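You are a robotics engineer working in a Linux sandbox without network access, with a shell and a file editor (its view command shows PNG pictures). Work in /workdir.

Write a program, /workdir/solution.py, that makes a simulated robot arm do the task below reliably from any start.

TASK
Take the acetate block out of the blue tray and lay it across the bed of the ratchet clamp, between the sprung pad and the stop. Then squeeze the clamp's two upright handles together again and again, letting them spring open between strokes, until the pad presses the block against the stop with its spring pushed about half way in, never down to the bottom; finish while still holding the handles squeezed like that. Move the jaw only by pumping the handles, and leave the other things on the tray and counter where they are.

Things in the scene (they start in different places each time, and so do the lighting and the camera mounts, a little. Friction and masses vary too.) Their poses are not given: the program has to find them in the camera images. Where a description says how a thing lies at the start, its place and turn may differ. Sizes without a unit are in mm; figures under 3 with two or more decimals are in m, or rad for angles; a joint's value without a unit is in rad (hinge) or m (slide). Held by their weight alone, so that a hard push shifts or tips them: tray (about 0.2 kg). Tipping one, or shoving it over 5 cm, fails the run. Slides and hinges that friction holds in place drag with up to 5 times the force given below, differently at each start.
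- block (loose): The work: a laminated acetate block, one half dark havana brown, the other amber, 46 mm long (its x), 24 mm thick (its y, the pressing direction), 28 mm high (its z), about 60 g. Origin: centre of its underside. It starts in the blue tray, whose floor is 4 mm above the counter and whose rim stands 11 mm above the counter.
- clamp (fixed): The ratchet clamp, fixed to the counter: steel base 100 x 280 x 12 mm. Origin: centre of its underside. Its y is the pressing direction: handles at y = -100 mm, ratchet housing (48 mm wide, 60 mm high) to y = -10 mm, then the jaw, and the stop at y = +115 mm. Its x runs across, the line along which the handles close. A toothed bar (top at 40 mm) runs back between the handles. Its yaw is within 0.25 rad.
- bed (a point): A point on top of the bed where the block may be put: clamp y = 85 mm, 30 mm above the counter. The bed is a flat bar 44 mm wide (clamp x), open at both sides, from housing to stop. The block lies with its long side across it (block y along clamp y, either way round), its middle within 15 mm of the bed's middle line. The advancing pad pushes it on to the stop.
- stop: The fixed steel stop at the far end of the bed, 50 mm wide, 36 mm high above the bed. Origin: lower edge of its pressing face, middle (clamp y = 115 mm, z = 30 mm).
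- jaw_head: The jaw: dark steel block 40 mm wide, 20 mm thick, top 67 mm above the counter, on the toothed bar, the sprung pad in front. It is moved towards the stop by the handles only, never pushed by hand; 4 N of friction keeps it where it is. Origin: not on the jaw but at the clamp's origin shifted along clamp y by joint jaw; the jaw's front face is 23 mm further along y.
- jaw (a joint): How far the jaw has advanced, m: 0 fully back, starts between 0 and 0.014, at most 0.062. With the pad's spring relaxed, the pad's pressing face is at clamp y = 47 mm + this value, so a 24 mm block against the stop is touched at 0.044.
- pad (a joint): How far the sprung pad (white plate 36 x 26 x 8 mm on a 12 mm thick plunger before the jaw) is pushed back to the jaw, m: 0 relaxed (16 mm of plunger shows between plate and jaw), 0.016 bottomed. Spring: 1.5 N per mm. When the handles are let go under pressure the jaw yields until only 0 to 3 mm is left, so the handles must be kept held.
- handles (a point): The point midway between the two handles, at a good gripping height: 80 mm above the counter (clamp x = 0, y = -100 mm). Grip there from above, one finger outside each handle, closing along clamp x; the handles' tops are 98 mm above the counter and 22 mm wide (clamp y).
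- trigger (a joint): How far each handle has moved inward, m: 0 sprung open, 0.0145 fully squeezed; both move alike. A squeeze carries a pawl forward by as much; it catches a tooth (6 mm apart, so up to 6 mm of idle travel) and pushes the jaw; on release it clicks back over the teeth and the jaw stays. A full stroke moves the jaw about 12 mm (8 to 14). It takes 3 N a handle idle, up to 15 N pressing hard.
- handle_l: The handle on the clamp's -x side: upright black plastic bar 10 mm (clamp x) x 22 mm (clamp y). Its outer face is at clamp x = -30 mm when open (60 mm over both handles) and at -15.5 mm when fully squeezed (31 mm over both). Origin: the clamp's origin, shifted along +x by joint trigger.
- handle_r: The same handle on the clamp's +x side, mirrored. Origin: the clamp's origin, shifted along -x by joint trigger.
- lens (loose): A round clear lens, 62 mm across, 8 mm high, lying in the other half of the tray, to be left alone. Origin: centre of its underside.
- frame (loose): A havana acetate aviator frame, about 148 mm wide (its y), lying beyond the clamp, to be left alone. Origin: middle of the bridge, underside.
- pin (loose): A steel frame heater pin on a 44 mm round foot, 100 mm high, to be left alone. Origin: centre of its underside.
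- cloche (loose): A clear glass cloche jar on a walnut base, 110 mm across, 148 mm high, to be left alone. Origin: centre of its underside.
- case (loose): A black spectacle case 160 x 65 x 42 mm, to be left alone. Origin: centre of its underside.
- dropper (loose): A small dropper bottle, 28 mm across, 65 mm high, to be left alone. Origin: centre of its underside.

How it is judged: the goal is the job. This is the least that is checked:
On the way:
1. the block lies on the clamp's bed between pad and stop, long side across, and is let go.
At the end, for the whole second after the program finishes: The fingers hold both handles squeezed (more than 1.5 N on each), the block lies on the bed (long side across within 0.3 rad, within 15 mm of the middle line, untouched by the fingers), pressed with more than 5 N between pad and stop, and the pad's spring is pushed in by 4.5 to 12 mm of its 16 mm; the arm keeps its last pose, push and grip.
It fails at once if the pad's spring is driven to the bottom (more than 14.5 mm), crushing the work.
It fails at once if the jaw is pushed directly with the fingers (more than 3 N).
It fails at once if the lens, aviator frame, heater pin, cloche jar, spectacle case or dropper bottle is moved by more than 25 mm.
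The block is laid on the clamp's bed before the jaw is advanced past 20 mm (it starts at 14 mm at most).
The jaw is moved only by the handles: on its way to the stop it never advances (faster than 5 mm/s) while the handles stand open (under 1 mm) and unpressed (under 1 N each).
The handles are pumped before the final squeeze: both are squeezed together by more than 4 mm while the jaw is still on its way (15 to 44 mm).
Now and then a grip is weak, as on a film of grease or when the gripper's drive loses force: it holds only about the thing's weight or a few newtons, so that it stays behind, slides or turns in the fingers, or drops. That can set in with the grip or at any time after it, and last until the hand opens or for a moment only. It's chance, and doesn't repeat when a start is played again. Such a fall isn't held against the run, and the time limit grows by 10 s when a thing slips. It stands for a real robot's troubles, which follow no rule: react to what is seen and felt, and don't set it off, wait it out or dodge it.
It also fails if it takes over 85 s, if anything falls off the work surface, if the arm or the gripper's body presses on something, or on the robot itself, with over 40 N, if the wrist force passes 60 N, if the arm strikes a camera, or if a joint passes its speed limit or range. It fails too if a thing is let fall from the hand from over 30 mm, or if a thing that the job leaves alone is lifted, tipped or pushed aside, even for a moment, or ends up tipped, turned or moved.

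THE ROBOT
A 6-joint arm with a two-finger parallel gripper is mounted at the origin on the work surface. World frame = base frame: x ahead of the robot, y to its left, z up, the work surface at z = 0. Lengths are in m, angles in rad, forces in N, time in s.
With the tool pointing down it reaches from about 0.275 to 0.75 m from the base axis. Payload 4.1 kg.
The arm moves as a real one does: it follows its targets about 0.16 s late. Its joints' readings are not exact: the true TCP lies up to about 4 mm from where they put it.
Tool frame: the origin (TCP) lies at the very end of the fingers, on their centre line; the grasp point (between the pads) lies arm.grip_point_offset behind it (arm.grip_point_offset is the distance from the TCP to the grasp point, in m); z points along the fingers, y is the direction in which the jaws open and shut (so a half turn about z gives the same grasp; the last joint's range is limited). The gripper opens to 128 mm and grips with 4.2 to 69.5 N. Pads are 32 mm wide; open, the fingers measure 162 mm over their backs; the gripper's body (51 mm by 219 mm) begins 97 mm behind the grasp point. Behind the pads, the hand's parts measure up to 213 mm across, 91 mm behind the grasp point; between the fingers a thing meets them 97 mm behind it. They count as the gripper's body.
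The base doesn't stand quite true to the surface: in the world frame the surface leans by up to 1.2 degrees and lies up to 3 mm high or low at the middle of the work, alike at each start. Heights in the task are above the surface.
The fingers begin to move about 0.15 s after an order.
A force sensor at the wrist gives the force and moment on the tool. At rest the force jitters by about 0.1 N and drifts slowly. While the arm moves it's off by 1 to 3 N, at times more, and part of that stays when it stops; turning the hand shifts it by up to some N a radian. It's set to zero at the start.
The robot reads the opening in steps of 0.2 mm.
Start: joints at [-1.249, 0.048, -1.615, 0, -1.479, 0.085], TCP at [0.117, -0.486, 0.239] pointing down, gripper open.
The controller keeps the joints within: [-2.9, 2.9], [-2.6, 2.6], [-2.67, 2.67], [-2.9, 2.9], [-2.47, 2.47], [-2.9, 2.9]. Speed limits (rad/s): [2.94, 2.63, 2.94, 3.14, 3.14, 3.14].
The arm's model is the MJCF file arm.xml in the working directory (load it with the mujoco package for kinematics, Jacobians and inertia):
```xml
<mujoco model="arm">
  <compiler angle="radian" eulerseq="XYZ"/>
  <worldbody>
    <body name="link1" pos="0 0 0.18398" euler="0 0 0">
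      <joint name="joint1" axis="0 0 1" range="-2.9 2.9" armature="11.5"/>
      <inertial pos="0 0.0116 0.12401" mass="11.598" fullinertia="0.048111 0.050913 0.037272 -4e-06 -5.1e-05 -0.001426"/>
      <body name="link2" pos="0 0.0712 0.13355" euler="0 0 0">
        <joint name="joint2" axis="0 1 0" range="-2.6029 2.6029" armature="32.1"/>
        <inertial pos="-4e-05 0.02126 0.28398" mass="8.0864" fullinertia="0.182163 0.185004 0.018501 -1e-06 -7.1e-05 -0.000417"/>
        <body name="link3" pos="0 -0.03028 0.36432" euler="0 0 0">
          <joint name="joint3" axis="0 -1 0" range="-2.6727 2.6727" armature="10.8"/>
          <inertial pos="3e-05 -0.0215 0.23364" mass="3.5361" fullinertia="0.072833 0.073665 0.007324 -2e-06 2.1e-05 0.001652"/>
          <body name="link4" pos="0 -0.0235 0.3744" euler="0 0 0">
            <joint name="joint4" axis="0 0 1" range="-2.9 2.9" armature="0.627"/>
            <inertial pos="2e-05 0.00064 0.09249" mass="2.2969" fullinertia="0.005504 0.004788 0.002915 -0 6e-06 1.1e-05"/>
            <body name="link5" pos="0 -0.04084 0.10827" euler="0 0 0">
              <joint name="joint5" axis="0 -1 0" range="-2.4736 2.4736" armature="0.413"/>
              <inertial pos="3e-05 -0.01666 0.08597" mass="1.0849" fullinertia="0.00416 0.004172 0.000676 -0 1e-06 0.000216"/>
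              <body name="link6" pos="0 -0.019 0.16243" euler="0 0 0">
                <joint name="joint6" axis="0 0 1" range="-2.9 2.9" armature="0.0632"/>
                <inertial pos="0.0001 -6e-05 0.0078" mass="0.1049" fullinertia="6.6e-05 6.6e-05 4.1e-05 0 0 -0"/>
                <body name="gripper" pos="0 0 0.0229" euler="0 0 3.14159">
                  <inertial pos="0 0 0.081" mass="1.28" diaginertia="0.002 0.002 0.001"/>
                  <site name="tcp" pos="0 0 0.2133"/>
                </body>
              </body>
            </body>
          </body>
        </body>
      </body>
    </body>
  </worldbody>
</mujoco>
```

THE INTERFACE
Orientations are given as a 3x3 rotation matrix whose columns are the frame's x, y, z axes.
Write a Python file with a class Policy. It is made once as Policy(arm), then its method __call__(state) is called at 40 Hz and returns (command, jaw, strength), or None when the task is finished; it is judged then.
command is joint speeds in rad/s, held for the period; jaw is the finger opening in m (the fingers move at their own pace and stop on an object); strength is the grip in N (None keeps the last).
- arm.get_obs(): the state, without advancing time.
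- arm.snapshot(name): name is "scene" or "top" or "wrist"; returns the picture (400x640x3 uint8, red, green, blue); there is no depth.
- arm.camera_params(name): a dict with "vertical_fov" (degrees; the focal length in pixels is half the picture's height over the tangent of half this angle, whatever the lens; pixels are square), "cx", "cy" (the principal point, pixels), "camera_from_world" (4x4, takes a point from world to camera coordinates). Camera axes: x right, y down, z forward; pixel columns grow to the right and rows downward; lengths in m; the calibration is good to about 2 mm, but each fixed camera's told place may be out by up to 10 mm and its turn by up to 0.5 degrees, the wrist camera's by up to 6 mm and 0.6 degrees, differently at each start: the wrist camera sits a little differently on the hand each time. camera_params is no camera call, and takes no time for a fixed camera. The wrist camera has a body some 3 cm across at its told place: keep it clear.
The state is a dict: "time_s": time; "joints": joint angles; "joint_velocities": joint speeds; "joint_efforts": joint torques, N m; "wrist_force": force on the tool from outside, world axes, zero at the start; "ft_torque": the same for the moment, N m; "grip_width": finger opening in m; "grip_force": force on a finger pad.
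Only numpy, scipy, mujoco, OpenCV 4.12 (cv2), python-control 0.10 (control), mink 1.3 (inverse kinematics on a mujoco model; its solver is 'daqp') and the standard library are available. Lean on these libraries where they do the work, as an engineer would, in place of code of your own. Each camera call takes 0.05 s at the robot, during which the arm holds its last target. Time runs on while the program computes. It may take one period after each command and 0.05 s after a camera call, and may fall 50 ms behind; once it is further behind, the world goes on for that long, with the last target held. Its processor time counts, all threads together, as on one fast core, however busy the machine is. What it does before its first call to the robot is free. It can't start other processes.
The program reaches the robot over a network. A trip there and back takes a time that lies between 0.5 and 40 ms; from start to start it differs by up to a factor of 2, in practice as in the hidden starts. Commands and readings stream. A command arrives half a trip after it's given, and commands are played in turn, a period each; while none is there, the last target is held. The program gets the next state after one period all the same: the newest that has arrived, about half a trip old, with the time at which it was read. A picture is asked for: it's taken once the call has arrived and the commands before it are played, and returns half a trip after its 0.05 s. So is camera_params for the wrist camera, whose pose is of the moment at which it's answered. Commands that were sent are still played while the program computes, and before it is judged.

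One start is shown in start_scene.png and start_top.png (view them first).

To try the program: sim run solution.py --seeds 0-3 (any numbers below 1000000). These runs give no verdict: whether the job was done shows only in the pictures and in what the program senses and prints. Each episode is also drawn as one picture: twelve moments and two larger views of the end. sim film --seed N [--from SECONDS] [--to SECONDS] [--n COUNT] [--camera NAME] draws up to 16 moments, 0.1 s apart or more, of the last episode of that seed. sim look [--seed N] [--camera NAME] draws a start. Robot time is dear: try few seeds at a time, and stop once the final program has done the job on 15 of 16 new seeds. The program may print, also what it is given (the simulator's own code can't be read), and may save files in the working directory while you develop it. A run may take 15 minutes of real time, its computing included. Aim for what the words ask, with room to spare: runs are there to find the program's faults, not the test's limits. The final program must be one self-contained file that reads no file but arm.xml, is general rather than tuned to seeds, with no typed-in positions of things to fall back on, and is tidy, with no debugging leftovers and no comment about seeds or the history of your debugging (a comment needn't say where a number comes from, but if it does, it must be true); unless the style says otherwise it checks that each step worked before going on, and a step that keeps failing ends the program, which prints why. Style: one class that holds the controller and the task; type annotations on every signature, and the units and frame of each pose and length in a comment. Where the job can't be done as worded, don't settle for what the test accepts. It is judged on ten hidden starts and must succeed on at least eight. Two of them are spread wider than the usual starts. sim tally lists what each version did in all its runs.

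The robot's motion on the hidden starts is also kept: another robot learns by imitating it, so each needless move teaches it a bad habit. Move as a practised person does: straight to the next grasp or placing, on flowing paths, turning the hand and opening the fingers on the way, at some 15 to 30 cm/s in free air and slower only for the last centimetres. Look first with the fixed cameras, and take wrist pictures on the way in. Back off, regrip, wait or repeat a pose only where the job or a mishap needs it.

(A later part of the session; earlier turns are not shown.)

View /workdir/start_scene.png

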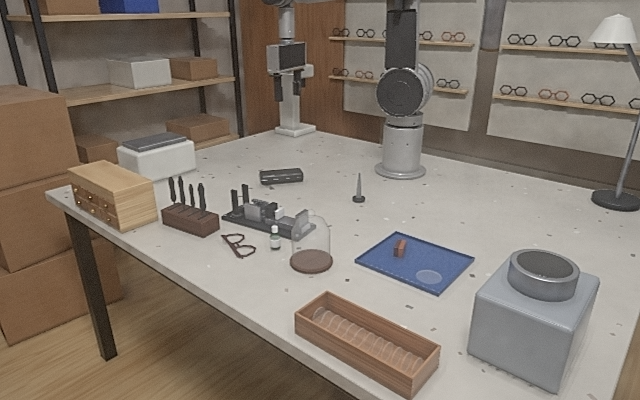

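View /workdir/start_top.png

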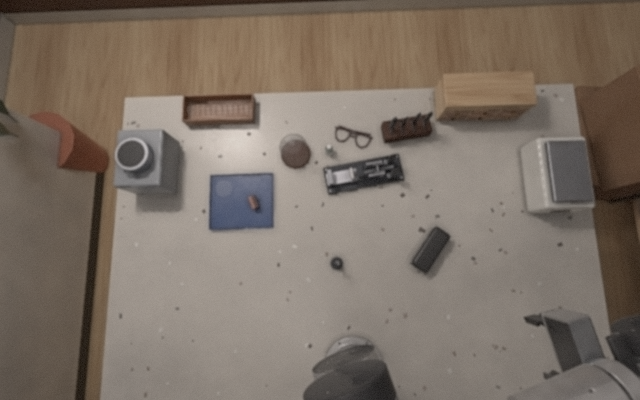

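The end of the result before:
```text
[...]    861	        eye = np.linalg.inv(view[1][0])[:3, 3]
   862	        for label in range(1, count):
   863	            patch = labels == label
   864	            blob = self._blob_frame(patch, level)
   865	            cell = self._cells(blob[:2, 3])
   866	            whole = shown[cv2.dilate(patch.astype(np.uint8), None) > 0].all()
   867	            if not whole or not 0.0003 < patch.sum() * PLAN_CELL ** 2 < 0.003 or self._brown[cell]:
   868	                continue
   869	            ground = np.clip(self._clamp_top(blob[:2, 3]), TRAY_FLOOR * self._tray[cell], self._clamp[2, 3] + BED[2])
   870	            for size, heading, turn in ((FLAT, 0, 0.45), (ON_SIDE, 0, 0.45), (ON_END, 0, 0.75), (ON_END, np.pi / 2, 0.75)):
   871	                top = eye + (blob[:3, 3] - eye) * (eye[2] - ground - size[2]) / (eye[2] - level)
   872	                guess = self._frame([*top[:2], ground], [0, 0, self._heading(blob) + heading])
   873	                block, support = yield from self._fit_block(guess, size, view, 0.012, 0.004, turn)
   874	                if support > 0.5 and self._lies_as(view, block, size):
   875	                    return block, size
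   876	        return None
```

```bash
cd /workdir && sed -n 1,440p solution.py
```

```bash
cd /workdir && sed -n 441,900p solution.py
```

```text
"""Lay the acetate block in the ratchet clamp and pump the handles until the pad presses it.

Lengths are in m, angles in rad, forces in N, times in s and picture coordinates in pixels.
A *hand pose* is (x, y, z, yaw, pitch): the TCP in the world frame, the world heading of the
line along which the fingers close, and the lean about that line (0 = pointing down).
A *frame* is a 4x4 matrix that takes a thing's own coordinates to world coordinates.
"""
import itertools
from collections.abc import Callable, Generator, Sequence
from typing import Any

import cv2
import mink
import mujoco
import numpy as np
from scipy.interpolate import CubicHermiteSpline
from scipy.optimize import least_squares
from scipy.spatial.transform import Rotation

Array = np.ndarray
Steps = Generator[None, None, Any]  # a piece of the task; it yields once per control period
Camera = tuple[Array, float, Array]  # camera_from_world, focal length, principal point
View = tuple[Array, Camera, Array]  # picture, its camera, mask of what the hand leaves visible
Edges = Array  # (n, 2, 3): a point on an edge, and a point just off it on its brighter side

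PERIOD = 0.025
EXPOSURE_AGE = 0.048  # a picture is this much older than the state that follows it

# Block, in its own frame (origin: centre of its underside).
# Its size along the line it is gripped on (x), across that, and upwards, for each way it may lie.
FLAT = np.array([0.046, 0.024, 0.028])
ON_SIDE = np.array([0.046, 0.028, 0.024])
ON_END = np.array([0.024, 0.028, 0.046])
TWO_TONE = 0.11  # least contrast between the amber and the havana half
BLOCK_GRIP = 15.0
HOVER = 0.035  # an approach is corrected from the wrist picture above this height over the grasp
ROLL_LEANS = (-0.68, 0.55)  # the hand's pitch as it takes a block to tip it, and as it lets go
GRASP_HEIGHT = 0.012  # fingertips above the block's underside: clear of tray rim and lens
TRAY_FLOOR = 0.004  # above the counter

# Clamp, in its own frame (origin: centre of its underside).
BED = np.array([0.0, 0.087, 0.030])
HANDLES = np.array([0.0, -0.100, 0.080])
CLAMP_PARTS = (  # half width (x), from y, to y, top (z)
    (0.050, -0.140, 0.140, 0.012),  # base
    (0.046, 0.124, 0.136, 0.016),  # screws
    (0.022, -0.010, 0.115, 0.030),  # bed
    (0.025, 0.115, 0.129, 0.066),  # stop
    (0.024, -0.066, 0.061, 0.067),  # housing, jaw and pad
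)
STRADDLE = 0.078  # opening at which the fingers pass either side of jaw, housing and handles
HANDLES_OPEN = 0.060  # over both handles
HANDLES_SHUT = 0.031
HANDLE_RATE = 40.0  # N on a finger per m of opening closed, from the handles' return spring
PAD_RATE = 750.0  # N on a finger per m that the pad's spring is pushed in
PAD_TARGET = 0.008
PAD_LEAST = 0.006
PAD_GAIN = 0.45  # the pad's spring is pushed in by this share of the opening closed
SQUEEZE_RATE = 0.048  # m/s of opening

# Heights of the TCP above the counter at which it may travel sideways.
CLEAR_LOW = 0.120
CLEAR_TALL = 0.180

# Plan of the counter, world frame: corner (x, y), cell size, cells along x and y.
PLAN_CORNER = np.array([0.15, -0.55])
PLAN_CELL = 0.003
PLAN_SHAPE = (240, 390)

UP = np.array([0.0, 0.0, 1.0, 0.0, 0.0])  # as a change of hand pose
TRAVEL_SPEED = 0.27
VERTICAL_SPEED = 0.19
TURN_SPEED = 1.3  # rad/s
MIN_RADIUS = 0.34  # paths bow out to stay this far from the base axis


class Policy:
    """The controller and the task."""

    def __init__(self, arm: Any) -> None:
        cv2.setNumThreads(1)
        self._model = mujoco.MjModel.from_xml_path("arm.xml")
        self._measured = mink.Configuration(self._model)
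        self._commanded = mink.Configuration(self._model)
        self._tcp_task = mink.FrameTask("tcp", "site", position_cost=1.0, orientation_cost=1.0)
        self._limits = [
            mink.ConfigurationLimit(self._model, min_distance_from_limits=0.05),
            mink.VelocityLimit(self._model, {f"joint{i}": 2.2 for i in range(1, 7)}),
        ]
        self._arm = arm
        self._state = arm.get_obs()
        self._commanded.update(self._state["joints"])
        hand = self._hand()
        self._pose = np.r_[hand[:3, 3], np.arctan2(hand[1, 1], hand[0, 1]) % -(2 * np.pi), 0.0]
        self._queue = np.zeros((0, 5))  # change of the hand pose in each coming period
        self._opening = 0.128
        self._strength = 15.0
        self._wrist = self._camera("wrist")
        self._camera_from_hand = self._wrist[0] @ hand
        self._clamp = np.eye(4)
        self._tall = np.zeros(PLAN_SHAPE)  # distance to the nearest thing that may be tall
        self._tray = np.zeros(PLAN_SHAPE, np.uint8)
        self._brown = np.zeros(PLAN_SHAPE, np.uint8)  # other things of the block's colour
        self._tare = np.zeros(3)  # wrist force with the handles let go, world axes
        self._task = self._run()

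    def __call__(self, state: dict[str, Any]) -> tuple[Array, float, float] | None:
        self._state = state
        try:
            next(self._task)
        except StopIteration:
            return None
        except RuntimeError as reason:
            print(f"Giving up: {reason}")
            return None
        if len(self._queue):
            self._pose = self._pose + self._queue[0]
            self._queue = self._queue[1:]
        self._tcp_task.set_target(mink.SE3.from_matrix(self._hand_frame(self._pose)))
        speeds = mink.solve_ik(self._commanded, [self._tcp_task], PERIOD, "daqp",
                               damping=1e-6, limits=self._limits)
        self._commanded.integrate_inplace(speeds, PERIOD)
        return speeds, self._opening, self._strength

    # ------------------------------------------------------------------ the task

    def _run(self) -> Steps:
        block, size = self._survey(), FLAT
        fingers = self._wrist_view()
        self._hop(self._grasp_pose(block, size) + HOVER * UP)
        yield from self._calibrate(fingers)
        for attempt in range(6):
            depth = yield from self._pick(block, size, attempt == 0)
            if depth is not None and (yield from self._place(depth)):
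                break
            block, size = yield from self._find_block()
            for _ in range(2):  # a block on its side is first taken to the bed, where there is room
                if size is ON_END or (size is ON_SIDE and self._on_bed(block)):
                    yield from self._roll(block, size)
                    block, size = yield from self._find_block()
            if size is FLAT and self._on_bed(block):
                self._hop(self._handles_pose())
                break
            self._hop(self._grasp_pose(block, size) + HOVER * UP)
        else:
            raise RuntimeError("the block could not be laid on the bed")
        yield from self._reach_handles()
        yield from self._pump()

    def _pick(self, block: Array, size: Array, first: bool) -> Steps:
        """Finish the approach under way and grip the block (a frame) by its ends.

        Returns the height of the fingertips above the block's underside, or None on a miss.
        A fallen block may lie close to other things, so it is neared more carefully.
        """
        self._opening = size[0] + (0.024 if first else 0.016)
        yield from self._until(lambda: self._in_clear_view(block, size))
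        seen, support = yield from self._fit_block(block, size, self._wrist_view(), 0.03 if first else 0.008, 0.006)
        if support < 0.4:
            return None
        if first:  # the top camera misplaces block and clamp much alike
            self._clamp[:2, 3] += seen[:2, 3] - block[:2, 3]
        self._steer(self._grasp_pose(seen, size) + HOVER * UP, 0.4)
        self._lower(HOVER, 0.08 if first else 0.025, 0.55)
        yield from self._until(lambda: self._remaining() < 0.06)
        block, support = yield from self._fit_block(seen, size, self._wrist_view(), 0.004, 0.005)
        if support < 0.4:
            block = seen
        self._steer(self._grasp_pose(block, size), 0.3)
        if not (yield from self._grip(size)):
            return None
        return self._hand()[2, 3] - block[2, 3]

    def _grip(self, size: Array) -> Steps:
        """Close on the block at the end of the queued descent; return whether it is held."""
        yield from self._until_touch(0.003, 6.0)
        self._opening, self._strength = size[0] - 0.016, BLOCK_GRIP
        held = yield from self._until(lambda: self._state["grip_force"] > 0.7 * BLOCK_GRIP
                                      and abs(self._state["grip_width"] - size[0]) < 0.003, 0.9)
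        self._opening = size[0] - 0.004  # if the block slips out, the fingers close no further
        return held

    def _place(self, depth: float) -> Steps:
        """Lay the held block on the bed; if it lies well, set off for the handles and say so."""
        empty = 0  # periods for which the pads have felt nothing
        for _ in self._carry(depth):
            empty = empty + 1 if self._state["grip_force"] < 0.05 else 0
            if empty > 2 or self._state["grip_width"] < self._opening + 0.001:
                return False
            yield
        yield from self._release(STRADDLE)
        view = self._wrist_view()
        self._line(self._goal() + 0.025 * UP, 0.1)
        block, support = yield from self._fit_block(self._clamp @ self._frame(BED), FLAT, view, 0.012, 0.002)
        if support < 0.4 or not self._on_bed(block) or not self._lies_as(view, block, FLAT):
            return False
        self._line(self._handles_pose(), 0.22)
        return True

    def _carry(self, depth: float) -> Steps:
        """Bring the block, whose underside is depth below the fingertips, down on to the bed."""
        def above_bed(height: float) -> Array:
            return self._clamp_pose(BED + [0, 0, depth + height])

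        self._hop(above_bed(0.05), 0.045)
        yield from self._until(lambda: self._remaining(2) < 0.05)
        for _ in range(3):
            if (yield from self._refine_clamp(lambda: above_bed(0.05), 0.02, holding=True)):
                break
        else:
            raise RuntimeError("the wrist camera cannot make out the clamp")
        self._lower(0.047, 0.09, 0.5)
        yield from self._until(lambda: self._remaining() < 0.055)
        yield from self._refine_clamp(lambda: above_bed(0.003), 0.004, holding=True)
        self._lower(0.009, 0.009, 0.4)
        touched = yield from self._until_touch(0.001, 3.0)

    def _reach_handles(self) -> Steps:
        """Finish the move under way to the handles, centring on them from a last picture."""
        yield from self._until(lambda: self._remaining() < 0.045)
        yield from self._refine_clamp(self._handles_pose, 0.006, holding=False)
        if not (yield from self._until(lambda: self._remaining() < 0.003, 2.0)):
            raise RuntimeError("the hand did not reach the handles")

    def _refine_clamp(self, goal: Callable[[], Array], span: float, holding: bool) -> Steps:
        """Look at the clamp and steer to the hand pose that follows; return whether it was seen."""
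        clamp, support = yield from self._fit_clamp(self._wrist_view(holding), span)
        if support < 0.5:
            return False
        self._clamp = clamp
        self._steer(goal(), 0.4 if span > 0.01 else 0.25)
        return True

    def _release(self, opening: float) -> Steps:
        held = self._state["grip_width"]
        self._opening = opening
        if not (yield from self._until(lambda: self._state["grip_width"] > held + 0.012, 1.5)):
            raise RuntimeError("the fingers do not open")

    def _on_bed(self, block: Array) -> bool:
        """Whether a block's frame lies across the bed, between the pad and the stop."""
        local = np.linalg.inv(self._clamp) @ block
        return bool(np.all(np.abs(local[:3, 3] - BED) < [0.011, 0.019, 0.008]) and abs(local[1, 0]) < 0.25)

    def _find_block(self) -> Steps:
        """After a miss or a fall, look about for the block; return its frame and how it lies."""
        spot = self._hand()[:3, 3]
        self._brake()
        self._add(np.outer(self._profile(0.02, 0.2, 0.1), 0.02 * UP))  # off a block that fell below
        self._opening = STRADDLE
        yield from self._until(lambda: len(self._queue) == 0 and self._state["grip_width"] > 0.06, 1.5)
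        yaw = self._goal()[3]
        camera_side = self._hand_frame(self._goal() * [1, 1, 1, 1, 0])[:2, 0]
        looks = [(-0.06, CLEAR_TALL), (-0.18, CLEAR_TALL), (0.08, CLEAR_TALL)]
        for shift, height in [(0.0, CLEAR_LOW), *looks] if spot[2] < CLEAR_LOW else looks:
            place = spot[:2] + shift * camera_side
            self._hop(np.r_[place, max(height, self._floor(place)), yaw, 0.0])
            yield from self._until(lambda: self._remaining() < 0.006 and len(self._queue) == 0)
            found = yield from self._recognise_block(self._wrist_view())
            if found:
                return found
        raise RuntimeError("the block is nowhere to be seen")

    def _roll(self, block: Array, size: Array) -> Steps:
        """Tip a block that fell on its side or end a quarter turn, and leave it lying flat."""
        if size is ON_END and self._clamp_top(block[:2, 3]) > -0.5:
            raise RuntimeError("the block stands on end on the clamp, with no room to tip it")
        take = self._grasp_pose(block, size)
        leave = self._clamp_pose(BED - [0, 0.002, 0]) if size is ON_SIDE else take.copy()
        take[2::2] = block[2, 3] + size[2] / 2 + 0.003, ROLL_LEANS[0]
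        leave[2::2] = take[2] + 0.02, ROLL_LEANS[1]
        self._opening = size[0] + 0.02
        self._hop(take + HOVER * UP)
        self._lower(HOVER, 0.03, 0.4)
        if (yield from self._grip(size)):
            self._line(take + 0.02 * UP, 0.1)
            self._line(leave, 0.15, 0.3)
            self._lower(0.035, 0.025, 0.2)
            yield from self._until_touch(0.001, 3.0)
            yield from self._release(size[0] + 0.02)

    def _pump(self) -> Steps:
        """Pump the handles until the pad's spring is half in, and keep them held there."""
        drag, furthest, gently = None, 0.0, False
        for _ in range(20):
            drag, pressed = yield from self._squeeze(drag, gently)
            if pressed is not None:
                no_gain = min(pressed, furthest) > PAD_LEAST  # the jaw yields as much as a stroke adds
                if (pressed > PAD_TARGET - 0.001 or no_gain) and (yield from self._hold()):
                    return
                furthest = max(furthest, pressed)
            gently = pressed is None or furthest > 0.003
            self._opening = HANDLES_OPEN + 0.004
            if not (yield from self._until(lambda: self._state["grip_width"] > HANDLES_OPEN - 0.006, 1.5)):
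                raise RuntimeError("the fingers do not open")
        raise RuntimeError("pumping does not bring the pad to press on the block")

    def _squeeze(self, drag: float | None, gently: bool) -> Steps:
        """Make one stroke, ending it early if the pad's spring comes half way in.

        drag is the force on a finger that moves the jaw freely, None before it has been felt;
        whatever a finger feels beyond it is the pad's spring. The grip is limited to match, so
        the spring cannot be bottomed. Returns drag and how far the spring is pushed in, which
        is None if the grip gave way or lurched, so that the stroke tells nothing.
        """
        self._strength = 15.0 if drag is None else (
            drag + HANDLE_RATE * (HANDLES_OPEN - HANDLES_SHUT) + PAD_RATE * (PAD_TARGET + 0.0007))
        self._opening = HANDLES_OPEN + 0.002
        rate = SQUEEZE_RATE / (2 if gently else 1)
        past = []  # time, opening and load on a finger, since the handles began to close
        pushing = []  # loads in the last part of the stroke, where the pawl has surely caught
        touch, end = 0.0, HANDLES_SHUT - 0.002  # openings: where the pad touches, where to stop
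        patience = 0.6
        while patience > 0:
            self._opening = min(self._opening, max(self._opening - rate * PERIOD, end))
            patience -= PERIOD * (self._opening <= end)
            yield
            self._centre()
            time, width = self._state["time_s"], self._state["grip_width"]
            load = self._state["grip_force"] - HANDLE_RATE * (HANDLES_OPEN - width)
            if width > HANDLES_OPEN - 0.008 and not past:
                continue
            past.append((time, width, load))
            if len(past) < 3:
                continue
            speed = (past[-3][1] - width) / max(time - past[-3][0], PERIOD)
            if speed > rate + 0.03 or load < max(entry[2] for entry in past) - 2.0:
                return drag, None
            if speed > 0.5 * rate and width > HANDLES_SHUT + 0.0005:
                if width < HANDLES_SHUT + 0.007:
                    pushing.append(load)
                if drag is not None:
                    touch = width + (load - drag) / PAD_RATE / PAD_GAIN
                    end = max(touch - PAD_TARGET / PAD_GAIN, HANDLES_SHUT - 0.002)
            if width < max(end + 0.001, HANDLES_SHUT + 0.0005):
                if drag is None and len(pushing) > 2:
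                    drag = float(np.median(pushing))
                return drag, max(touch - width, 0.0) * PAD_GAIN
        return drag, (load - drag) / PAD_RATE if drag is not None and load > drag else None  # stalled

    def _side_force(self) -> float:
        """Force on the hand along the closing line: one finger pressing more than the other."""
        return float((self._state["wrist_force"] - self._tare) @ self._hand_frame(self._pose)[:3, 1])

    def _centre(self) -> None:
        """Give way a little to the side force, so that both fingers bear on their handles."""
        if self._state["grip_force"] == 0:
            self._tare = self._state["wrist_force"]
        speed = np.clip(1.5e-4 * self._side_force(), -0.003, 0.003)
        self._pose[:3] += speed * PERIOD * self._hand_frame(self._pose)[:3, 1]

    def _hold(self) -> Steps:
        """Lock the fingers where they come to rest; return whether both handles stay firmly held."""
        width = self._state["grip_width"]
        for tick in range(14):
            if tick == 6:
                self._opening = max(self._opening, self._state["grip_width"] - 0.001)
            self._centre()
            yield
        force = self._state["grip_force"]
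        return (self._state["grip_width"] < width + 0.001 and force > PAD_RATE * PAD_TARGET + 1.0
                and force - abs(self._side_force()) / 2 > 4.0)

    # ------------------------------------------------------------------ poses

    def _hand(self, joints: Array | None = None) -> Array:
        """Frame of the tool for the given joint angles, by default the measured ones."""
        self._measured.update(self._state["joints"] if joints is None else joints)
        return self._measured.get_transform_frame_to_world("tcp", "site").as_matrix()

    @staticmethod
    def _frame(position: Sequence[float], turn: Sequence[float] = (0, 0, 0)) -> Array:
        """Frame from a position and a rotation vector."""
        frame = np.eye(4)
        frame[:3, :3] = Rotation.from_rotvec(turn).as_matrix()
        frame[:3, 3] = position
        return frame

    @staticmethod
    def _hand_frame(pose: Array) -> Array:
        """Frame of the tool at a hand pose."""
        frame = np.eye(4)
        frame[:3, :3] = Rotation.from_euler(
            "ZY", [pose[3] - np.pi / 2, np.pi + pose[4]]).as_matrix()
        frame[:3, 3] = pose[:3]
        return frame

    @staticmethod
    def _apply(frame: Array, points: Array) -> Array:
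        return points @ frame[:3, :3].T + frame[:3, 3]

    @staticmethod
    def _heading(frame: Array) -> float:
        """World heading of a frame's x axis."""
        return float(np.arctan2(frame[1, 0], frame[0, 0]))

    def _clamp_pose(self, point: Array) -> Array:
        """Hand pose at a point of the clamp frame, closing across it, camera to the handles."""
        return np.r_[self._apply(self._clamp, point), self._heading(self._clamp) - np.pi, 0.0]

    def _handles_pose(self) -> Array:
        return self._clamp_pose(HANDLES - [0, 0, self._arm.grip_point_offset])

    def _grasp_pose(self, block: Array, size: Array) -> Array:
        """Hand pose that takes the block by its ends, with the least turning of the wrist.

        Beside the clamp, it is shifted or raised as far as the fingers need to clear that.
        """
        reach = size[0] / 2 + np.linspace(0.001, 0.027, 8)
        fingers = np.array(list(itertools.product([*reach, *-reach], np.linspace(-0.018, 0.018, 10), [0])))
        options = []
        for shift in (0, -0.004, 0.004, -0.008, 0.008):
            centre = block @ self._frame([0, shift, GRASP_HEIGHT])
            clear = self._clamp_top(self._apply(centre, fingers)[:, :2]).max() + 0.003
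            options.append(np.r_[centre[:2, 3], max(block[2, 3] + GRASP_HEIGHT, clear)])
        position = min(options, key=lambda option: option[2])
        if position[2] > block[2, 3] + size[2] - 0.004:
            raise RuntimeError("the block lies where the fingers cannot get at it")
        yaws = self._heading(block) + np.pi * np.arange(-3, 2)
        last_joint = np.arctan2(position[1], position[0]) - yaws - np.pi / 2
        yaws = yaws[np.abs(last_joint) < 2.65]
        return np.r_[position, yaws[np.argmin(np.abs(yaws - self._goal()[3]))], 0.0]

    # ------------------------------------------------------------------ motion

    def _goal(self) -> Array:
        """Hand pose at the end of the queued motion."""
        return self._pose + self._queue.sum(axis=0)

    def _remaining(self, axes: int = 3) -> float:
        """Distance from the measured TCP to the goal (axes=2: in plan only)."""
        return float(np.linalg.norm((self._goal()[:3] - self._hand()[:3, 3])[:axes]))

    @staticmethod
    def _profile(distance: float, speed: float, ramp: float = 0.5) -> Array:
        """Share of a smooth move that is done in each period."""
        cruise = abs(distance) / speed
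        if cruise < ramp:
            cruise = ramp = max(np.sqrt(cruise * ramp), 0.1)
        shares = np.convolve(np.ones(round(cruise / PERIOD)), np.hanning(round(ramp / PERIOD) + 2)[1:-1])
```

```text
        return shares / shares.sum()

    def _add(self, changes: Array, delay: int = 0) -> None:
        """Lay a move (change of hand pose per period) over the queued motion."""
        end = delay + len(changes)
        self._queue = np.pad(self._queue, ((0, max(end - len(self._queue), 0)), (0, 0)))
        self._queue[delay:end] += changes

    def _steer(self, goal: Array, duration: float) -> None:
        """Bend the queued motion so that it ends at a new hand pose."""
        change = goal - self._goal()
        duration = max(duration, np.linalg.norm(change[:3]) / 0.08, abs(change[3]) / 0.7)
        shares = np.hanning(round(duration / PERIOD) + 2)[1:-1]
        self._add(np.outer(shares / shares.sum(), change))

    def _line(self, goal: Array, speed: float, delay: float = 0.0) -> None:
        """Queue a straight move to a hand pose."""
        change = goal - self._goal()
        length = max(np.linalg.norm(change[:3]), np.abs(change[3:]).max() * speed / TURN_SPEED)
        self._add(np.outer(self._profile(length, speed), change), round(delay / PERIOD))

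    def _lower(self, depth: float, speed: float, overlap: float) -> None:
        """Queue a descent that sets in a given time before the queued motion ends."""
        self._add(np.outer(self._profile(depth, speed, overlap), -depth * UP),
                  max(len(self._queue) - round(overlap / PERIOD), 0))

    def _brake(self) -> None:
        """Drop the queued motion and come to rest, going no lower than the hand now is."""
        self._queue = np.outer(np.hanning(21)[10:], self._queue[:1].sum(axis=0))
        self._queue[:, 2] = np.maximum(self._queue[:, 2], 0.0)
        self._add(np.outer([1 / 3] * 3, max(self._hand()[2, 3] - self._pose[2], 0.0) * UP))

    def _floor(self, places: Array) -> Array:
        """Lowest height at which the TCP may travel sideways at world (x, y) places."""
        return np.where(self._tall[self._cells(places)] < 0.08, CLEAR_TALL, CLEAR_LOW)

    def _hop(self, goal: Array, last_fall: float = 0.0) -> None:
        """Queue one rounded move up, over whatever is in the way, and down to a hand pose."""
        start = self._goal()
        change = (goal - start) * [1, 1, 0, 1, 1]
        length = max(np.linalg.norm(change[:2]), np.abs(change[3:]).max() * TRAVEL_SPEED / TURN_SPEED)
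        done = np.r_[0.0, np.cumsum(self._profile(length, TRAVEL_SPEED, 0.6))]
        path = start + np.outer(done, change)
        radius = np.linalg.norm(path[:, :2], axis=1)
        nearest = np.argmin(radius)
        if radius[nearest] < MIN_RADIUS and 0.15 < done[nearest] < 0.85:
            bow = np.sin(np.pi * done) / np.sin(np.pi * done[nearest])
            path[:, :2] += np.outer(bow, path[nearest, :2] * (MIN_RADIUS / radius[nearest] - 1))

        # Lowest safe height along the path; steep funnels lead down to its two ends.
        floor = self._floor(path[:, :2])
        for end in (start, goal):
            away = np.linalg.norm(path[:, :2] - end[:2], axis=1)
            floor = np.minimum(floor, end[2] + np.minimum(12 * away, 0.025 + 3 * away))
        top = max(floor.max() + min(0.02, length / 5), start[2], goal[2] + last_fall)

        rise = (top - start[2]) * self._profile(top - start[2], VERTICAL_SPEED)
        fall = (top - goal[2]) * self._profile(top - goal[2], VERTICAL_SPEED, 0.7)
        tick = np.arange(len(path))
        lead = max(0, np.max(np.searchsorted(start[2] + np.cumsum(rise), floor - 1e-3) - tick))
        lag = max(0, np.max(np.searchsorted(goal[2] + np.cumsum(fall[::-1]), floor - 1e-3) - tick[::-1]))
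        self._add(np.outer(rise, UP))
        self._add(np.diff(path, axis=0), lead)
        self._add(np.outer(fall, -UP), max(lead + len(path) + lag - len(fall), 0))

    def _until(self, condition: Callable[[], bool], timeout: float = 8.0) -> Steps:
        """Let the queued motion run until the condition holds; return whether it did."""
        deadline = self._state["time_s"] + timeout
        while not condition():
            if self._state["time_s"] > deadline:
                return False
            yield
        return True

    def _until_touch(self, within: float, force: float) -> Steps:
        """Run a descent to within a distance of its goal, or stop it where the hand is pushed up."""
        upward = []

        def touching() -> bool:
            upward.append(self._state["wrist_force"][2])
            return upward[-1] - np.median(upward[-20:]) > force

        yield from self._until(lambda: touching() or self._remaining() < within, len(self._queue) * PERIOD + 0.6)
        if touching():
            self._queue = self._queue[:0]
            self._brake()
        return touching()

    # ------------------------------------------------------------------ cameras

    def _camera(self, name: str) -> Camera:
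        told = self._arm.camera_params(name)
        focal = 200 / np.tan(np.radians(told["vertical_fov"]) / 2)
        return np.asarray(told["camera_from_world"]), focal, np.array([told["cx"], told["cy"]])

    def _project(self, camera: Camera, points: Array) -> Array:
        """Pixels of world points."""
        seen = self._apply(camera[0], points)
        return seen[..., :2] / seen[..., 2:] * camera[1] + camera[2]

    def _wrist_camera(self, hand: Array) -> Camera:
        """The wrist camera when the tool is at the given frame."""
        return self._camera_from_hand @ np.linalg.inv(hand), *self._wrist[1:]

    def _wrist_view(self, holding: bool = False) -> View:
        """Take a wrist picture on the move and work out where the camera was."""
        before = self._arm.get_obs()
        picture = self._arm.snapshot("wrist")
        self._state = after = self._arm.get_obs()
        joints = CubicHermiteSpline(*([before[key], after[key]] for key in (
            "time_s", "joints", "joint_velocities")))(after["time_s"] - EXPOSURE_AGE)
        low, high = np.sort([before["grip_width"], after["grip_width"]]) / 2
        boxes = [((-0.017, 0.017), (side * (low - 0.001), side * (high + 0.022)), (-0.11, 0.001))
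                 for side in (-1, 1)]  # the fingers, the hand's body and the block: tool frame
        boxes.append(((-0.05, 0.021), (-0.11, 0.11), (-0.13, -0.108)))
        if holding:
            boxes.append(((-0.015, 0.015), (-0.025, 0.025), (-0.02, 0.015)))
        visible = np.ones(picture.shape[:2], np.uint8)
        for box in boxes:
            corners = self._project(self._wrist_camera(np.eye(4)), np.array(list(itertools.product(*box))))
            cv2.fillConvexPoly(visible, cv2.convexHull(corners.astype(np.int32)), 0)
        return picture, self._wrist_camera(self._hand(joints)), visible

    def _in_clear_view(self, block: Array, size: Array) -> bool:
        """Whether the block is near, and shows above or between the fingers in the wrist picture."""
        hand = self._hand()
        corners = np.array(list(itertools.product((-0.5, 0.5), (-0.5, 0.5), (0, 1)))) * size
        columns, rows = self._project(self._wrist_camera(hand), self._apply(block, corners)).T
        above = (rows > 30) & (rows < 195) & (columns > 100) & (columns < 540)
        between = (rows > 30) & (rows < 275) & (columns > 305) & (columns < 420)
        return self._remaining(2) < (0.10 if np.all(above | between) else 0.02)

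    @staticmethod
    def _brightness(picture: Array) -> Array:
        """Logarithm of the grey level, so that an edge counts alike in light and shade."""
        return np.log(cv2.cvtColor(picture, cv2.COLOR_RGB2GRAY).astype(np.float32) + 15)

    @staticmethod
    def _redness(picture: Array) -> Array:
        """Negative on the tray, near zero on counter and steel, positive on acetate."""
        red, blue = picture[..., 0].astype(np.float32), picture[..., 2].astype(np.float32)
        return 2 * (red - blue) / (red + blue + 10)

    @staticmethod
    def _red_excess(picture: Array) -> Array:
        """Like the redness, but linear in the light, so that its edges are not displaced."""
        return (picture[..., 0].astype(np.float32) - picture[..., 2]) / 60

    @staticmethod
    def _lack_of_blue(picture: Array) -> Array:
        """Sets the block's dark half off from the pale counter, where the redness hardly does."""
        return picture[..., 2].astype(np.float32) / -100

    # ------------------------------------------------------------------ the first look

    def _plan(self, picture: Array, camera: Camera, height: float) -> Array:
        """A picture redrawn as a plan of the counter, true for things at the given height."""
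        cells = np.moveaxis(np.indices(PLAN_SHAPE), 0, -1)
        points = np.dstack([PLAN_CORNER + PLAN_CELL * cells, np.full(PLAN_SHAPE, height)])
        pixels = self._project(camera, points).astype(np.float32)
        return cv2.remap(picture, pixels, None, cv2.INTER_LINEAR, borderMode=cv2.BORDER_REPLICATE)

    @staticmethod
    def _cells(places: Array) -> tuple[Array, ...]:
        """Index into the plan for world (x, y) places."""
        cells = ((places - PLAN_CORNER) / PLAN_CELL).round().astype(int)
        return tuple(np.clip(cells, 0, np.subtract(PLAN_SHAPE, 1)).T)

    def _blob_frame(self, blob: Array, height: float) -> Array:
        """Frame at a plan blob's middle, with x along its length."""
        cells = np.argwhere(blob)
        middle = PLAN_CORNER + PLAN_CELL * cells.mean(axis=0)
        length = np.linalg.eigh(np.cov(cells.T))[1][:, 1]
        return self._frame([*middle, height], [0, 0, np.arctan2(length[1], length[0])])

    def _survey(self) -> Array:
        """Find the clamp, the tall things and the block from above; return the block's frame."""
        camera = self._camera("top")
        plan = self._plan(self._arm.snapshot("top"), camera, 0.018)
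        redness, brightness = cv2.GaussianBlur(self._redness(plan), (0, 0), 1), self._brightness(plan)

        # The tray is the largest patch bluer than the counter, the block the reddest spot in it.
        count, labels, stats, _ = cv2.connectedComponentsWithStats(
            (redness < np.median(redness) - 0.16).astype(np.uint8))
        areas = stats[1:, cv2.CC_STAT_AREA] * PLAN_CELL ** 2
        if count < 2 or areas.max() < 0.015:
            raise RuntimeError("the tray is not to be seen")
        blue = labels == 1 + np.argmax(areas)
        tray = cv2.fillConvexPoly(self._tray, cv2.convexHull(cv2.findNonZero(blue.astype(np.uint8))), 1)
        redder = (redness - np.median(redness[blue])) * cv2.erode(tray, None, iterations=2)
        if redder.max() < 0.2:
            raise RuntimeError("the block is not to be seen in the tray")
        labels = cv2.connectedComponents((redder > 0.5 * redder.max()).astype(np.uint8))[1]
        block = labels == labels.flat[redder.argmax()]
        brown = ((redness > np.median(redness) + 0.1) & (tray == 0)).astype(np.uint8)
        self._brown = cv2.dilate(cv2.morphologyEx(brown, cv2.MORPH_OPEN, np.ones((7, 7))), np.ones((9, 9)))

        # The clamp's base is the 100 x 280 mm outline that is darker inside than outside.
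        def outside(points: Array) -> Array:
            return (np.abs(points[..., :2]) - [0.05, 0.14]).max(axis=-1)

        offsets = PLAN_CELL * (np.moveaxis(np.indices((111, 111)), 0, -1) - 55)
        best = 0.2
        for yaw in np.arange(-0.48, 0.49, 0.06):
            gap = outside(offsets @ self._frame([0, 0, 0], [0, 0, yaw])[:2, :2])
            inner, outer = (gap < 0) & (gap > -0.015), (gap > 0) & (gap < 0.015)
            kernel = (outer / outer.sum() - inner / inner.sum()).astype(np.float32)
            _, contrast, _, cell = cv2.minMaxLoc(cv2.filter2D(brightness, -1, kernel))
            if contrast > best:
                best = contrast
                self._clamp = self._frame([*(PLAN_CORNER + PLAN_CELL * np.array(cell[::-1])), 0], [0, 0, yaw])
        if best == 0.2:
            raise RuntimeError("the clamp is not to be seen")

        # Any other dark patch may be the foot of something tall.
        points = PLAN_CORNER + PLAN_CELL * np.moveaxis(np.indices(PLAN_SHAPE), 0, -1)
        clamp = outside((points - self._clamp[:2, 3]) @ self._clamp[:2, :2]) < 0.012
        counter = cv2.morphologyEx(cv2.blur(brightness, (5, 5)), cv2.MORPH_CLOSE, np.ones((51, 51)))
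        dark = (brightness < counter - 0.17) & ~clamp & (cv2.dilate(tray, None, iterations=3) == 0)
        dark = cv2.morphologyEx(dark.astype(np.uint8), cv2.MORPH_OPEN, np.ones((7, 7)))
        self._tall = PLAN_CELL * cv2.distanceTransform(1 - dark, cv2.DIST_L2, 3)
        return self._blob_frame(block, TRAY_FLOOR)

    # ------------------------------------------------------------------ fitting models to edges

    @staticmethod
    def _edge(start: Sequence[float], end: Sequence[float], bright: Sequence[float], step: float) -> Edges:
        """Points along a straight edge whose brighter side lies in the given direction."""
        count = max(round(np.linalg.norm(np.subtract(end, start)) / step), 2)
        points = np.linspace(start, end, 2 * count + 1)[1::2]
        along = np.subtract(end, start)
        return np.stack([points, points + 1e-4 * along / np.linalg.norm(along), points + 1e-4 * np.asarray(bright)], axis=1)

    def _rectangle(self, xs: Sequence[float], ys: Sequence[float], z: float, step: float) -> Edges:
        """Edges of a level rectangle that is brighter than its surroundings."""
        return np.concatenate(
            [self._edge([x, ys[0], z], [x, ys[1], z], [np.sign(np.mean(xs) - x), 0, 0], step) for x in xs]
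            + [self._edge([xs[0], y, z], [xs[1], y, z], [0, np.sign(np.mean(ys) - y), 0], step) for y in ys])

    def _clamp_edges(self) -> Edges:
        """Base, housing plates, stop and corner screws, in the clamp frame."""
        edges = [self._edge([x, -0.14, 0.009], [x, 0.14, 0.009], [np.sign(x), 0, 0], 0.012) for x in (-0.05, 0.05)]
        edges.append(self._edge([-0.05, -0.14, 0.009], [0.05, -0.14, 0.009], [0, -1, 0], 0.008))
        edges.append(self._rectangle((-0.0245, 0.0245), (0.1153, 0.1283), 0.066, 0.005))
        for side in (-1, 1):
            edges.append(self._rectangle((side * 0.018, side * 0.024), (-0.066, -0.010), 0.060, 0.004))
            edges.append(self._edge([side * 0.034, 0.14, 0.010], [side * 0.05, 0.14, 0.010], [0, 1, 0], 0.003))
            for y in (-0.13, 0.13):
                angles = np.linspace(0, 2 * np.pi, 9)
                rim = 0.0052 * np.c_[np.cos(angles), np.sin(angles), 0 * angles]
                middle = np.array([side * 0.04, y, 0.016])
                edges += [self._edge(middle + a, middle + b, -(a + b) / 0.01, 1.0) for a, b in itertools.pairwise(rim)]
        return np.concatenate(edges)

    def _box_edges(self, size: Array, eye: Array, step: float) -> Edges:
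        """Outline of a box standing on its frame's origin, as seen from a point in that frame."""
        middle = np.array([0, 0, size[2] / 2])
        edges = []
        for axis, *signs in itertools.product(range(3), (-1, 1), (-1, 1)):
            others = [(axis + 1) % 3, (axis + 2) % 3]
            facing = signs * (eye - middle)[others] > size[others] / 2
            if facing[0] != facing[1]:
                offset, half = np.zeros(3), np.eye(3)[axis] * size / 2
                offset[others] = signs * size[others] / 2
                edges.append(self._edge(middle + offset - half, middle + offset + half, -offset / np.linalg.norm(offset), step))
        return np.concatenate(edges)

    def _pad_edges(self, side: int, opening: float) -> Edges:
        """Outline of one grooved finger pad against the counter, in the tool frame."""
        outline = 1e-3 * np.array([[14.8, 8, 0], [14.8, 0, 0], [10.6, 0, 0], [0, 5.9, 0],
                                   [-10.6, 0, 0], [-14.8, 0, 0], [-14.8, 0, -25]])
        outline[:, 1] = side * (outline[:, 1] + opening / 2)
        return np.concatenate([self._edge(a, b, [1, 0, 0] if i == 0 else [0, -side, 0], 0.0015)
                               for i, (a, b) in enumerate(itertools.pairwise(outline))])

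    def _draw(self, camera: Camera, frame: Array, edges: Edges) -> tuple[Array, Array]:
        """Pixels of a model's edge points, and unit normals towards their brighter side."""
        pixels, along, bright = np.moveaxis(self._project(camera, self._apply(frame, edges)), 1, 0)
        normals = (along - pixels)[:, ::-1] * [1, -1]
        normals *= np.sign(np.sum(normals * (bright - pixels), axis=1, keepdims=True))
        return pixels, normals / (np.linalg.norm(normals, axis=1, keepdims=True) + 1e-12)

    @staticmethod
    def _sample(image: Array, pixels: Array) -> Array:
        return cv2.remap(image, pixels.astype(np.float32), None, cv2.INTER_LINEAR)

    def _match(self, view: View, frame: Array, edges: Edges, reach: float) -> tuple[Array, Array, Array, Array]:
        """Look for each edge across itself: its offset, whether found, whether visible, normal."""
        image, camera, visible = view
        pixels, normals = self._draw(camera, frame, edges)
        offsets = np.arange(-reach - 1, reach + 1.1, 0.5)
        probes = pixels[:, None] + offsets[:, None] * normals[:, None]
        levels = self._sample(image, probes)
        slopes = levels[:, 2:] - levels[:, :-2]
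        peak = slopes[:, 1:-1].argmax(axis=1) + 1
        left, middle, right = (slopes[np.arange(len(peak)), peak + k] for k in (-1, 0, 1))
        shift = np.clip(0.5 * (left - right) / np.minimum(left - 2 * middle + right, -1e-6), -1, 1)
        shown = self._sample(visible, probes).all(axis=1)
        found = shown & (middle > 0.04) & (middle >= np.maximum(left, right))
        return pixels + (offsets[peak + 1] + shift / 2)[:, None] * normals, normals, found, shown

    def _search(self, view: View, frame: Array, edges: Edges, span: float, turns: Sequence[float]) -> Steps:
        """Slide and turn a model in its own plane to where its edges are strongest."""
        image, camera, visible = view
        smooth = cv2.GaussianBlur(image, (0, 0), 1.3)
        inside = cv2.erode(visible, np.ones((5, 5)))
        slope = np.dstack([cv2.Sobel(smooth, -1, *order, scale=1 / 8) * inside for order in ((1, 0), (0, 1))])
        grid = np.arange(-span, span + 1e-6, 0.002)
        shifts = np.array([(x, y, 0.0) for x in grid for y in grid])
        middle = self._apply(frame, edges[:, 0].mean(axis=0))
        slides = self._project(camera, middle + shifts @ frame[:3, :3].T) - self._project(camera, middle)
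        best, result = -np.inf, frame
        for turn in turns:
            pixels, normals = self._draw(camera, frame @ self._frame([0, 0, 0], [0, 0, turn]), edges)
            strength = np.einsum("spk,pk->sp", self._sample(slope, slides[:, None] + pixels), normals)
            scores = np.clip(strength, -0.03, 0.12).sum(axis=1)
            if scores.max() > best:
                best, result = scores.max(), frame @ self._frame(shifts[scores.argmax()], [0, 0, turn])
            yield
        return result

    def _fit(self, view: View, edges: Edges, frame: Array, prior: Array, spread: Sequence[float],
             reaches: Sequence[float]) -> Steps:
        """Move a model's frame until its edges lie on those in the picture.

        spread is how far (x, y, z, then turns about them) it is likely to be from the prior
        frame. Returns the frame and its support: the share of visible edge points that agree.
        """
        offset = np.linalg.inv(prior) @ frame
        units = np.r_[offset[:3, 3], Rotation.from_matrix(offset[:3, :3]).as_rotvec()] / spread

        def placed(values: Array) -> Array:
            return prior @ self._frame(*np.split(values * spread, 2))

        def misses(values: Array) -> Array:
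            drawn = self._project(view[1], self._apply(placed(values), edges[:, 0]))
            return np.sum((drawn - pixels) * normals, axis=1)[found]

        def costs(step: Array) -> Array:
            return np.r_[np.arctan(misses(units + step) * 2 / reach), units + step]

        for reach in reaches:
            pixels, normals, found, shown = self._match(view, placed(units), edges, reach)
            units = units + least_squares(costs, np.zeros(6), max_nfev=8).x
            yield
        return placed(units), np.sum(np.abs(misses(units)) < 1.0) / max(shown.sum(), 20)

    def _filtered(self, view: View, channel: Callable[[Array], Array]) -> View:
        return cv2.GaussianBlur(channel(view[0]), (0, 0), 0.7), view[1], view[2]

    def _calibrate(self, view: View) -> Steps:
        """Correct the wrist camera's place on the hand from where it sees the open fingers."""
        for _ in range(3):
            image = self._filtered(view, self._brightness)[0]
            view = image, (np.eye(4), *self._wrist[1:]), np.ones(image.shape, np.uint8)
            pads = np.concatenate([self._pad_edges(side, self._state["grip_width"]) for side in (-1, 1)])
            edges = self._apply(self._camera_from_hand, pads)
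            shift = yield from self._search(view, np.eye(4), edges, 0.012, [0.0])
            shift, support = yield from self._fit(view, edges, shift, np.eye(4), [0.004] * 3 + [0.006] * 3, (8, 5, 3, 2))
            if support > 0.8:
                self._camera_from_hand = shift @ self._camera_from_hand
                return
            yield from self._until(lambda: False, 0.4)
            view = self._wrist_view()
        raise RuntimeError("the wrist camera cannot make out the fingers")

    def _block_edges(self, block: Array, size: Array, view: View, end_step: float) -> Edges:
        """The block's top and its outline: the glossy sides may mirror it or its surroundings."""
        x, y, z = size * [0.495, 0.495, 1]
        edges = [self._box_edges(size, np.linalg.inv(view[1][0] @ block)[:3, 3], 0.005)]
        for side in (-1, 1):
            edges.append(self._edge([-x, side * y, z], [x, side * y, z], [0, -side, 0], 0.005))
            edges.append(self._edge([side * x, -0.9 * y, z], [side * x, 0.9 * y, z], [-side, 0, 0], end_step))
        return np.concatenate(edges)

    def _fit_block(self, block: Array, size: Array, view: View, span: float, height_doubt: float,
                   turn: float = 0.15) -> Steps:
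        """Find the block within +-span and +-turn of a frame; return its frame and support."""
        alike = self._filtered(view, lambda picture: np.minimum(self._redness(picture), 0.3))  # both halves
        found = yield from self._search(alike, block, self._block_edges(block, size, view, 0.004), span,
                                        np.arange(-turn, turn + 0.01, 0.15))
        edges = self._block_edges(found, size, view, 0.001)  # the ends' spacing tells the distance best
        fits = []
        for channel in (self._red_excess, self._lack_of_blue):
            fits.append((yield from self._fit(self._filtered(view, channel), edges, found, found,
                                              [0.02, 0.02, height_doubt, 0.003, 0.003, 0.2], (4, 2.5))))
            if fits[-1][1] > 0.6:
                break
        return max(fits, key=lambda fit: fit[1])

    def _fit_clamp(self, view: View, span: float) -> Steps:
        """Find the clamp within +-span of where it is expected; return its frame and support."""
        view, edges = self._filtered(view, self._brightness), self._clamp_edges()
        found = yield from self._search(view, self._clamp, edges, span, np.array([-2, 0, 2]) * span)
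        return (yield from self._fit(view, edges, found, found, [0.02, 0.02, 0.006, 0.008, 0.008, 0.05], (4, 2.5, 1.5)))

    def _lies_as(self, view: View, block: Array, size: Array) -> bool:
        """Whether the block's top has the colours it should: acetate from end to end, and
        split into amber and havana unless it lies on its side."""
        spots = np.array(list(itertools.product((-0.25, 0.25), np.linspace(-0.4, 0.4, 9))))
        points = np.c_[(spots if size is ON_END else spots[:, ::-1]) * size[:2], np.full(len(spots), size[2])]
        pixels = self._project(view[1], self._apply(block, points)).reshape(2, -1, 2)
        darker, redder = sorted(self._redness(self._sample(cv2.blur(view[0], (3, 3)), pixels)), key=np.median)
        two_tone = np.median(redder) - np.median(darker) > TWO_TONE
        return bool(redder.min() > max(0.55 * np.median(redder), 0.05) and np.median(darker) > -0.1
                    and two_tone != (size is ON_SIDE))

    def _clamp_top(self, places: Array) -> Array:
        """World height of the clamp at world (x, y) places; far below where there is none."""
        x, y = np.moveaxis((places - self._clamp[:2, 3]) @ self._clamp[:2, :2], -1, 0)
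        return self._clamp[2, 3] + np.max([np.where((np.abs(x) < half) & (low < y) & (y < high), top, -1.0)
                                           for half, low, high, top in CLAMP_PARTS], axis=0)

    def _recognise_block(self, view: View) -> Steps:
        """Find the block anywhere in a wrist picture; return its frame and size as it lies."""
        level = FLAT[2]
        redness = self._plan(self._redness(view[0]), view[1], level)
        shown = self._plan(np.pad(view[2][1:-1, 1:-1], 1), view[1], level) > 0
        red = shown & (redness > np.median(redness[shown & (redness > -0.1)]) + 0.1)
        count, labels = cv2.connectedComponents(cv2.morphologyEx(red.astype(np.uint8), cv2.MORPH_OPEN, np.ones((4, 4))))
        eye = np.linalg.inv(view[1][0])[:3, 3]
        for label in range(1, count):
            patch = labels == label
            blob = self._blob_frame(patch, level)
            cell = self._cells(blob[:2, 3])
            whole = shown[cv2.dilate(patch.astype(np.uint8), None) > 0].all()
            if not whole or not 0.0003 < patch.sum() * PLAN_CELL ** 2 < 0.003 or self._brown[cell]:
                continue
            ground = np.clip(self._clamp_top(blob[:2, 3]), TRAY_FLOOR * self._tray[cell], self._clamp[2, 3] + BED[2])
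            for size, heading, turn in ((FLAT, 0, 0.45), (ON_SIDE, 0, 0.45), (ON_END, 0, 0.75), (ON_END, np.pi / 2, 0.75)):
                top = eye + (blob[:3, 3] - eye) * (eye[2] - ground - size[2]) / (eye[2] - level)
                guess = self._frame([*top[:2], ground], [0, 0, self._heading(blob) + heading])
                block, support = yield from self._fit_block(guess, size, view, 0.012, 0.004, turn)
                if support > 0.5 and self._lies_as(view, block, size):
                    return block, size
        return None
```

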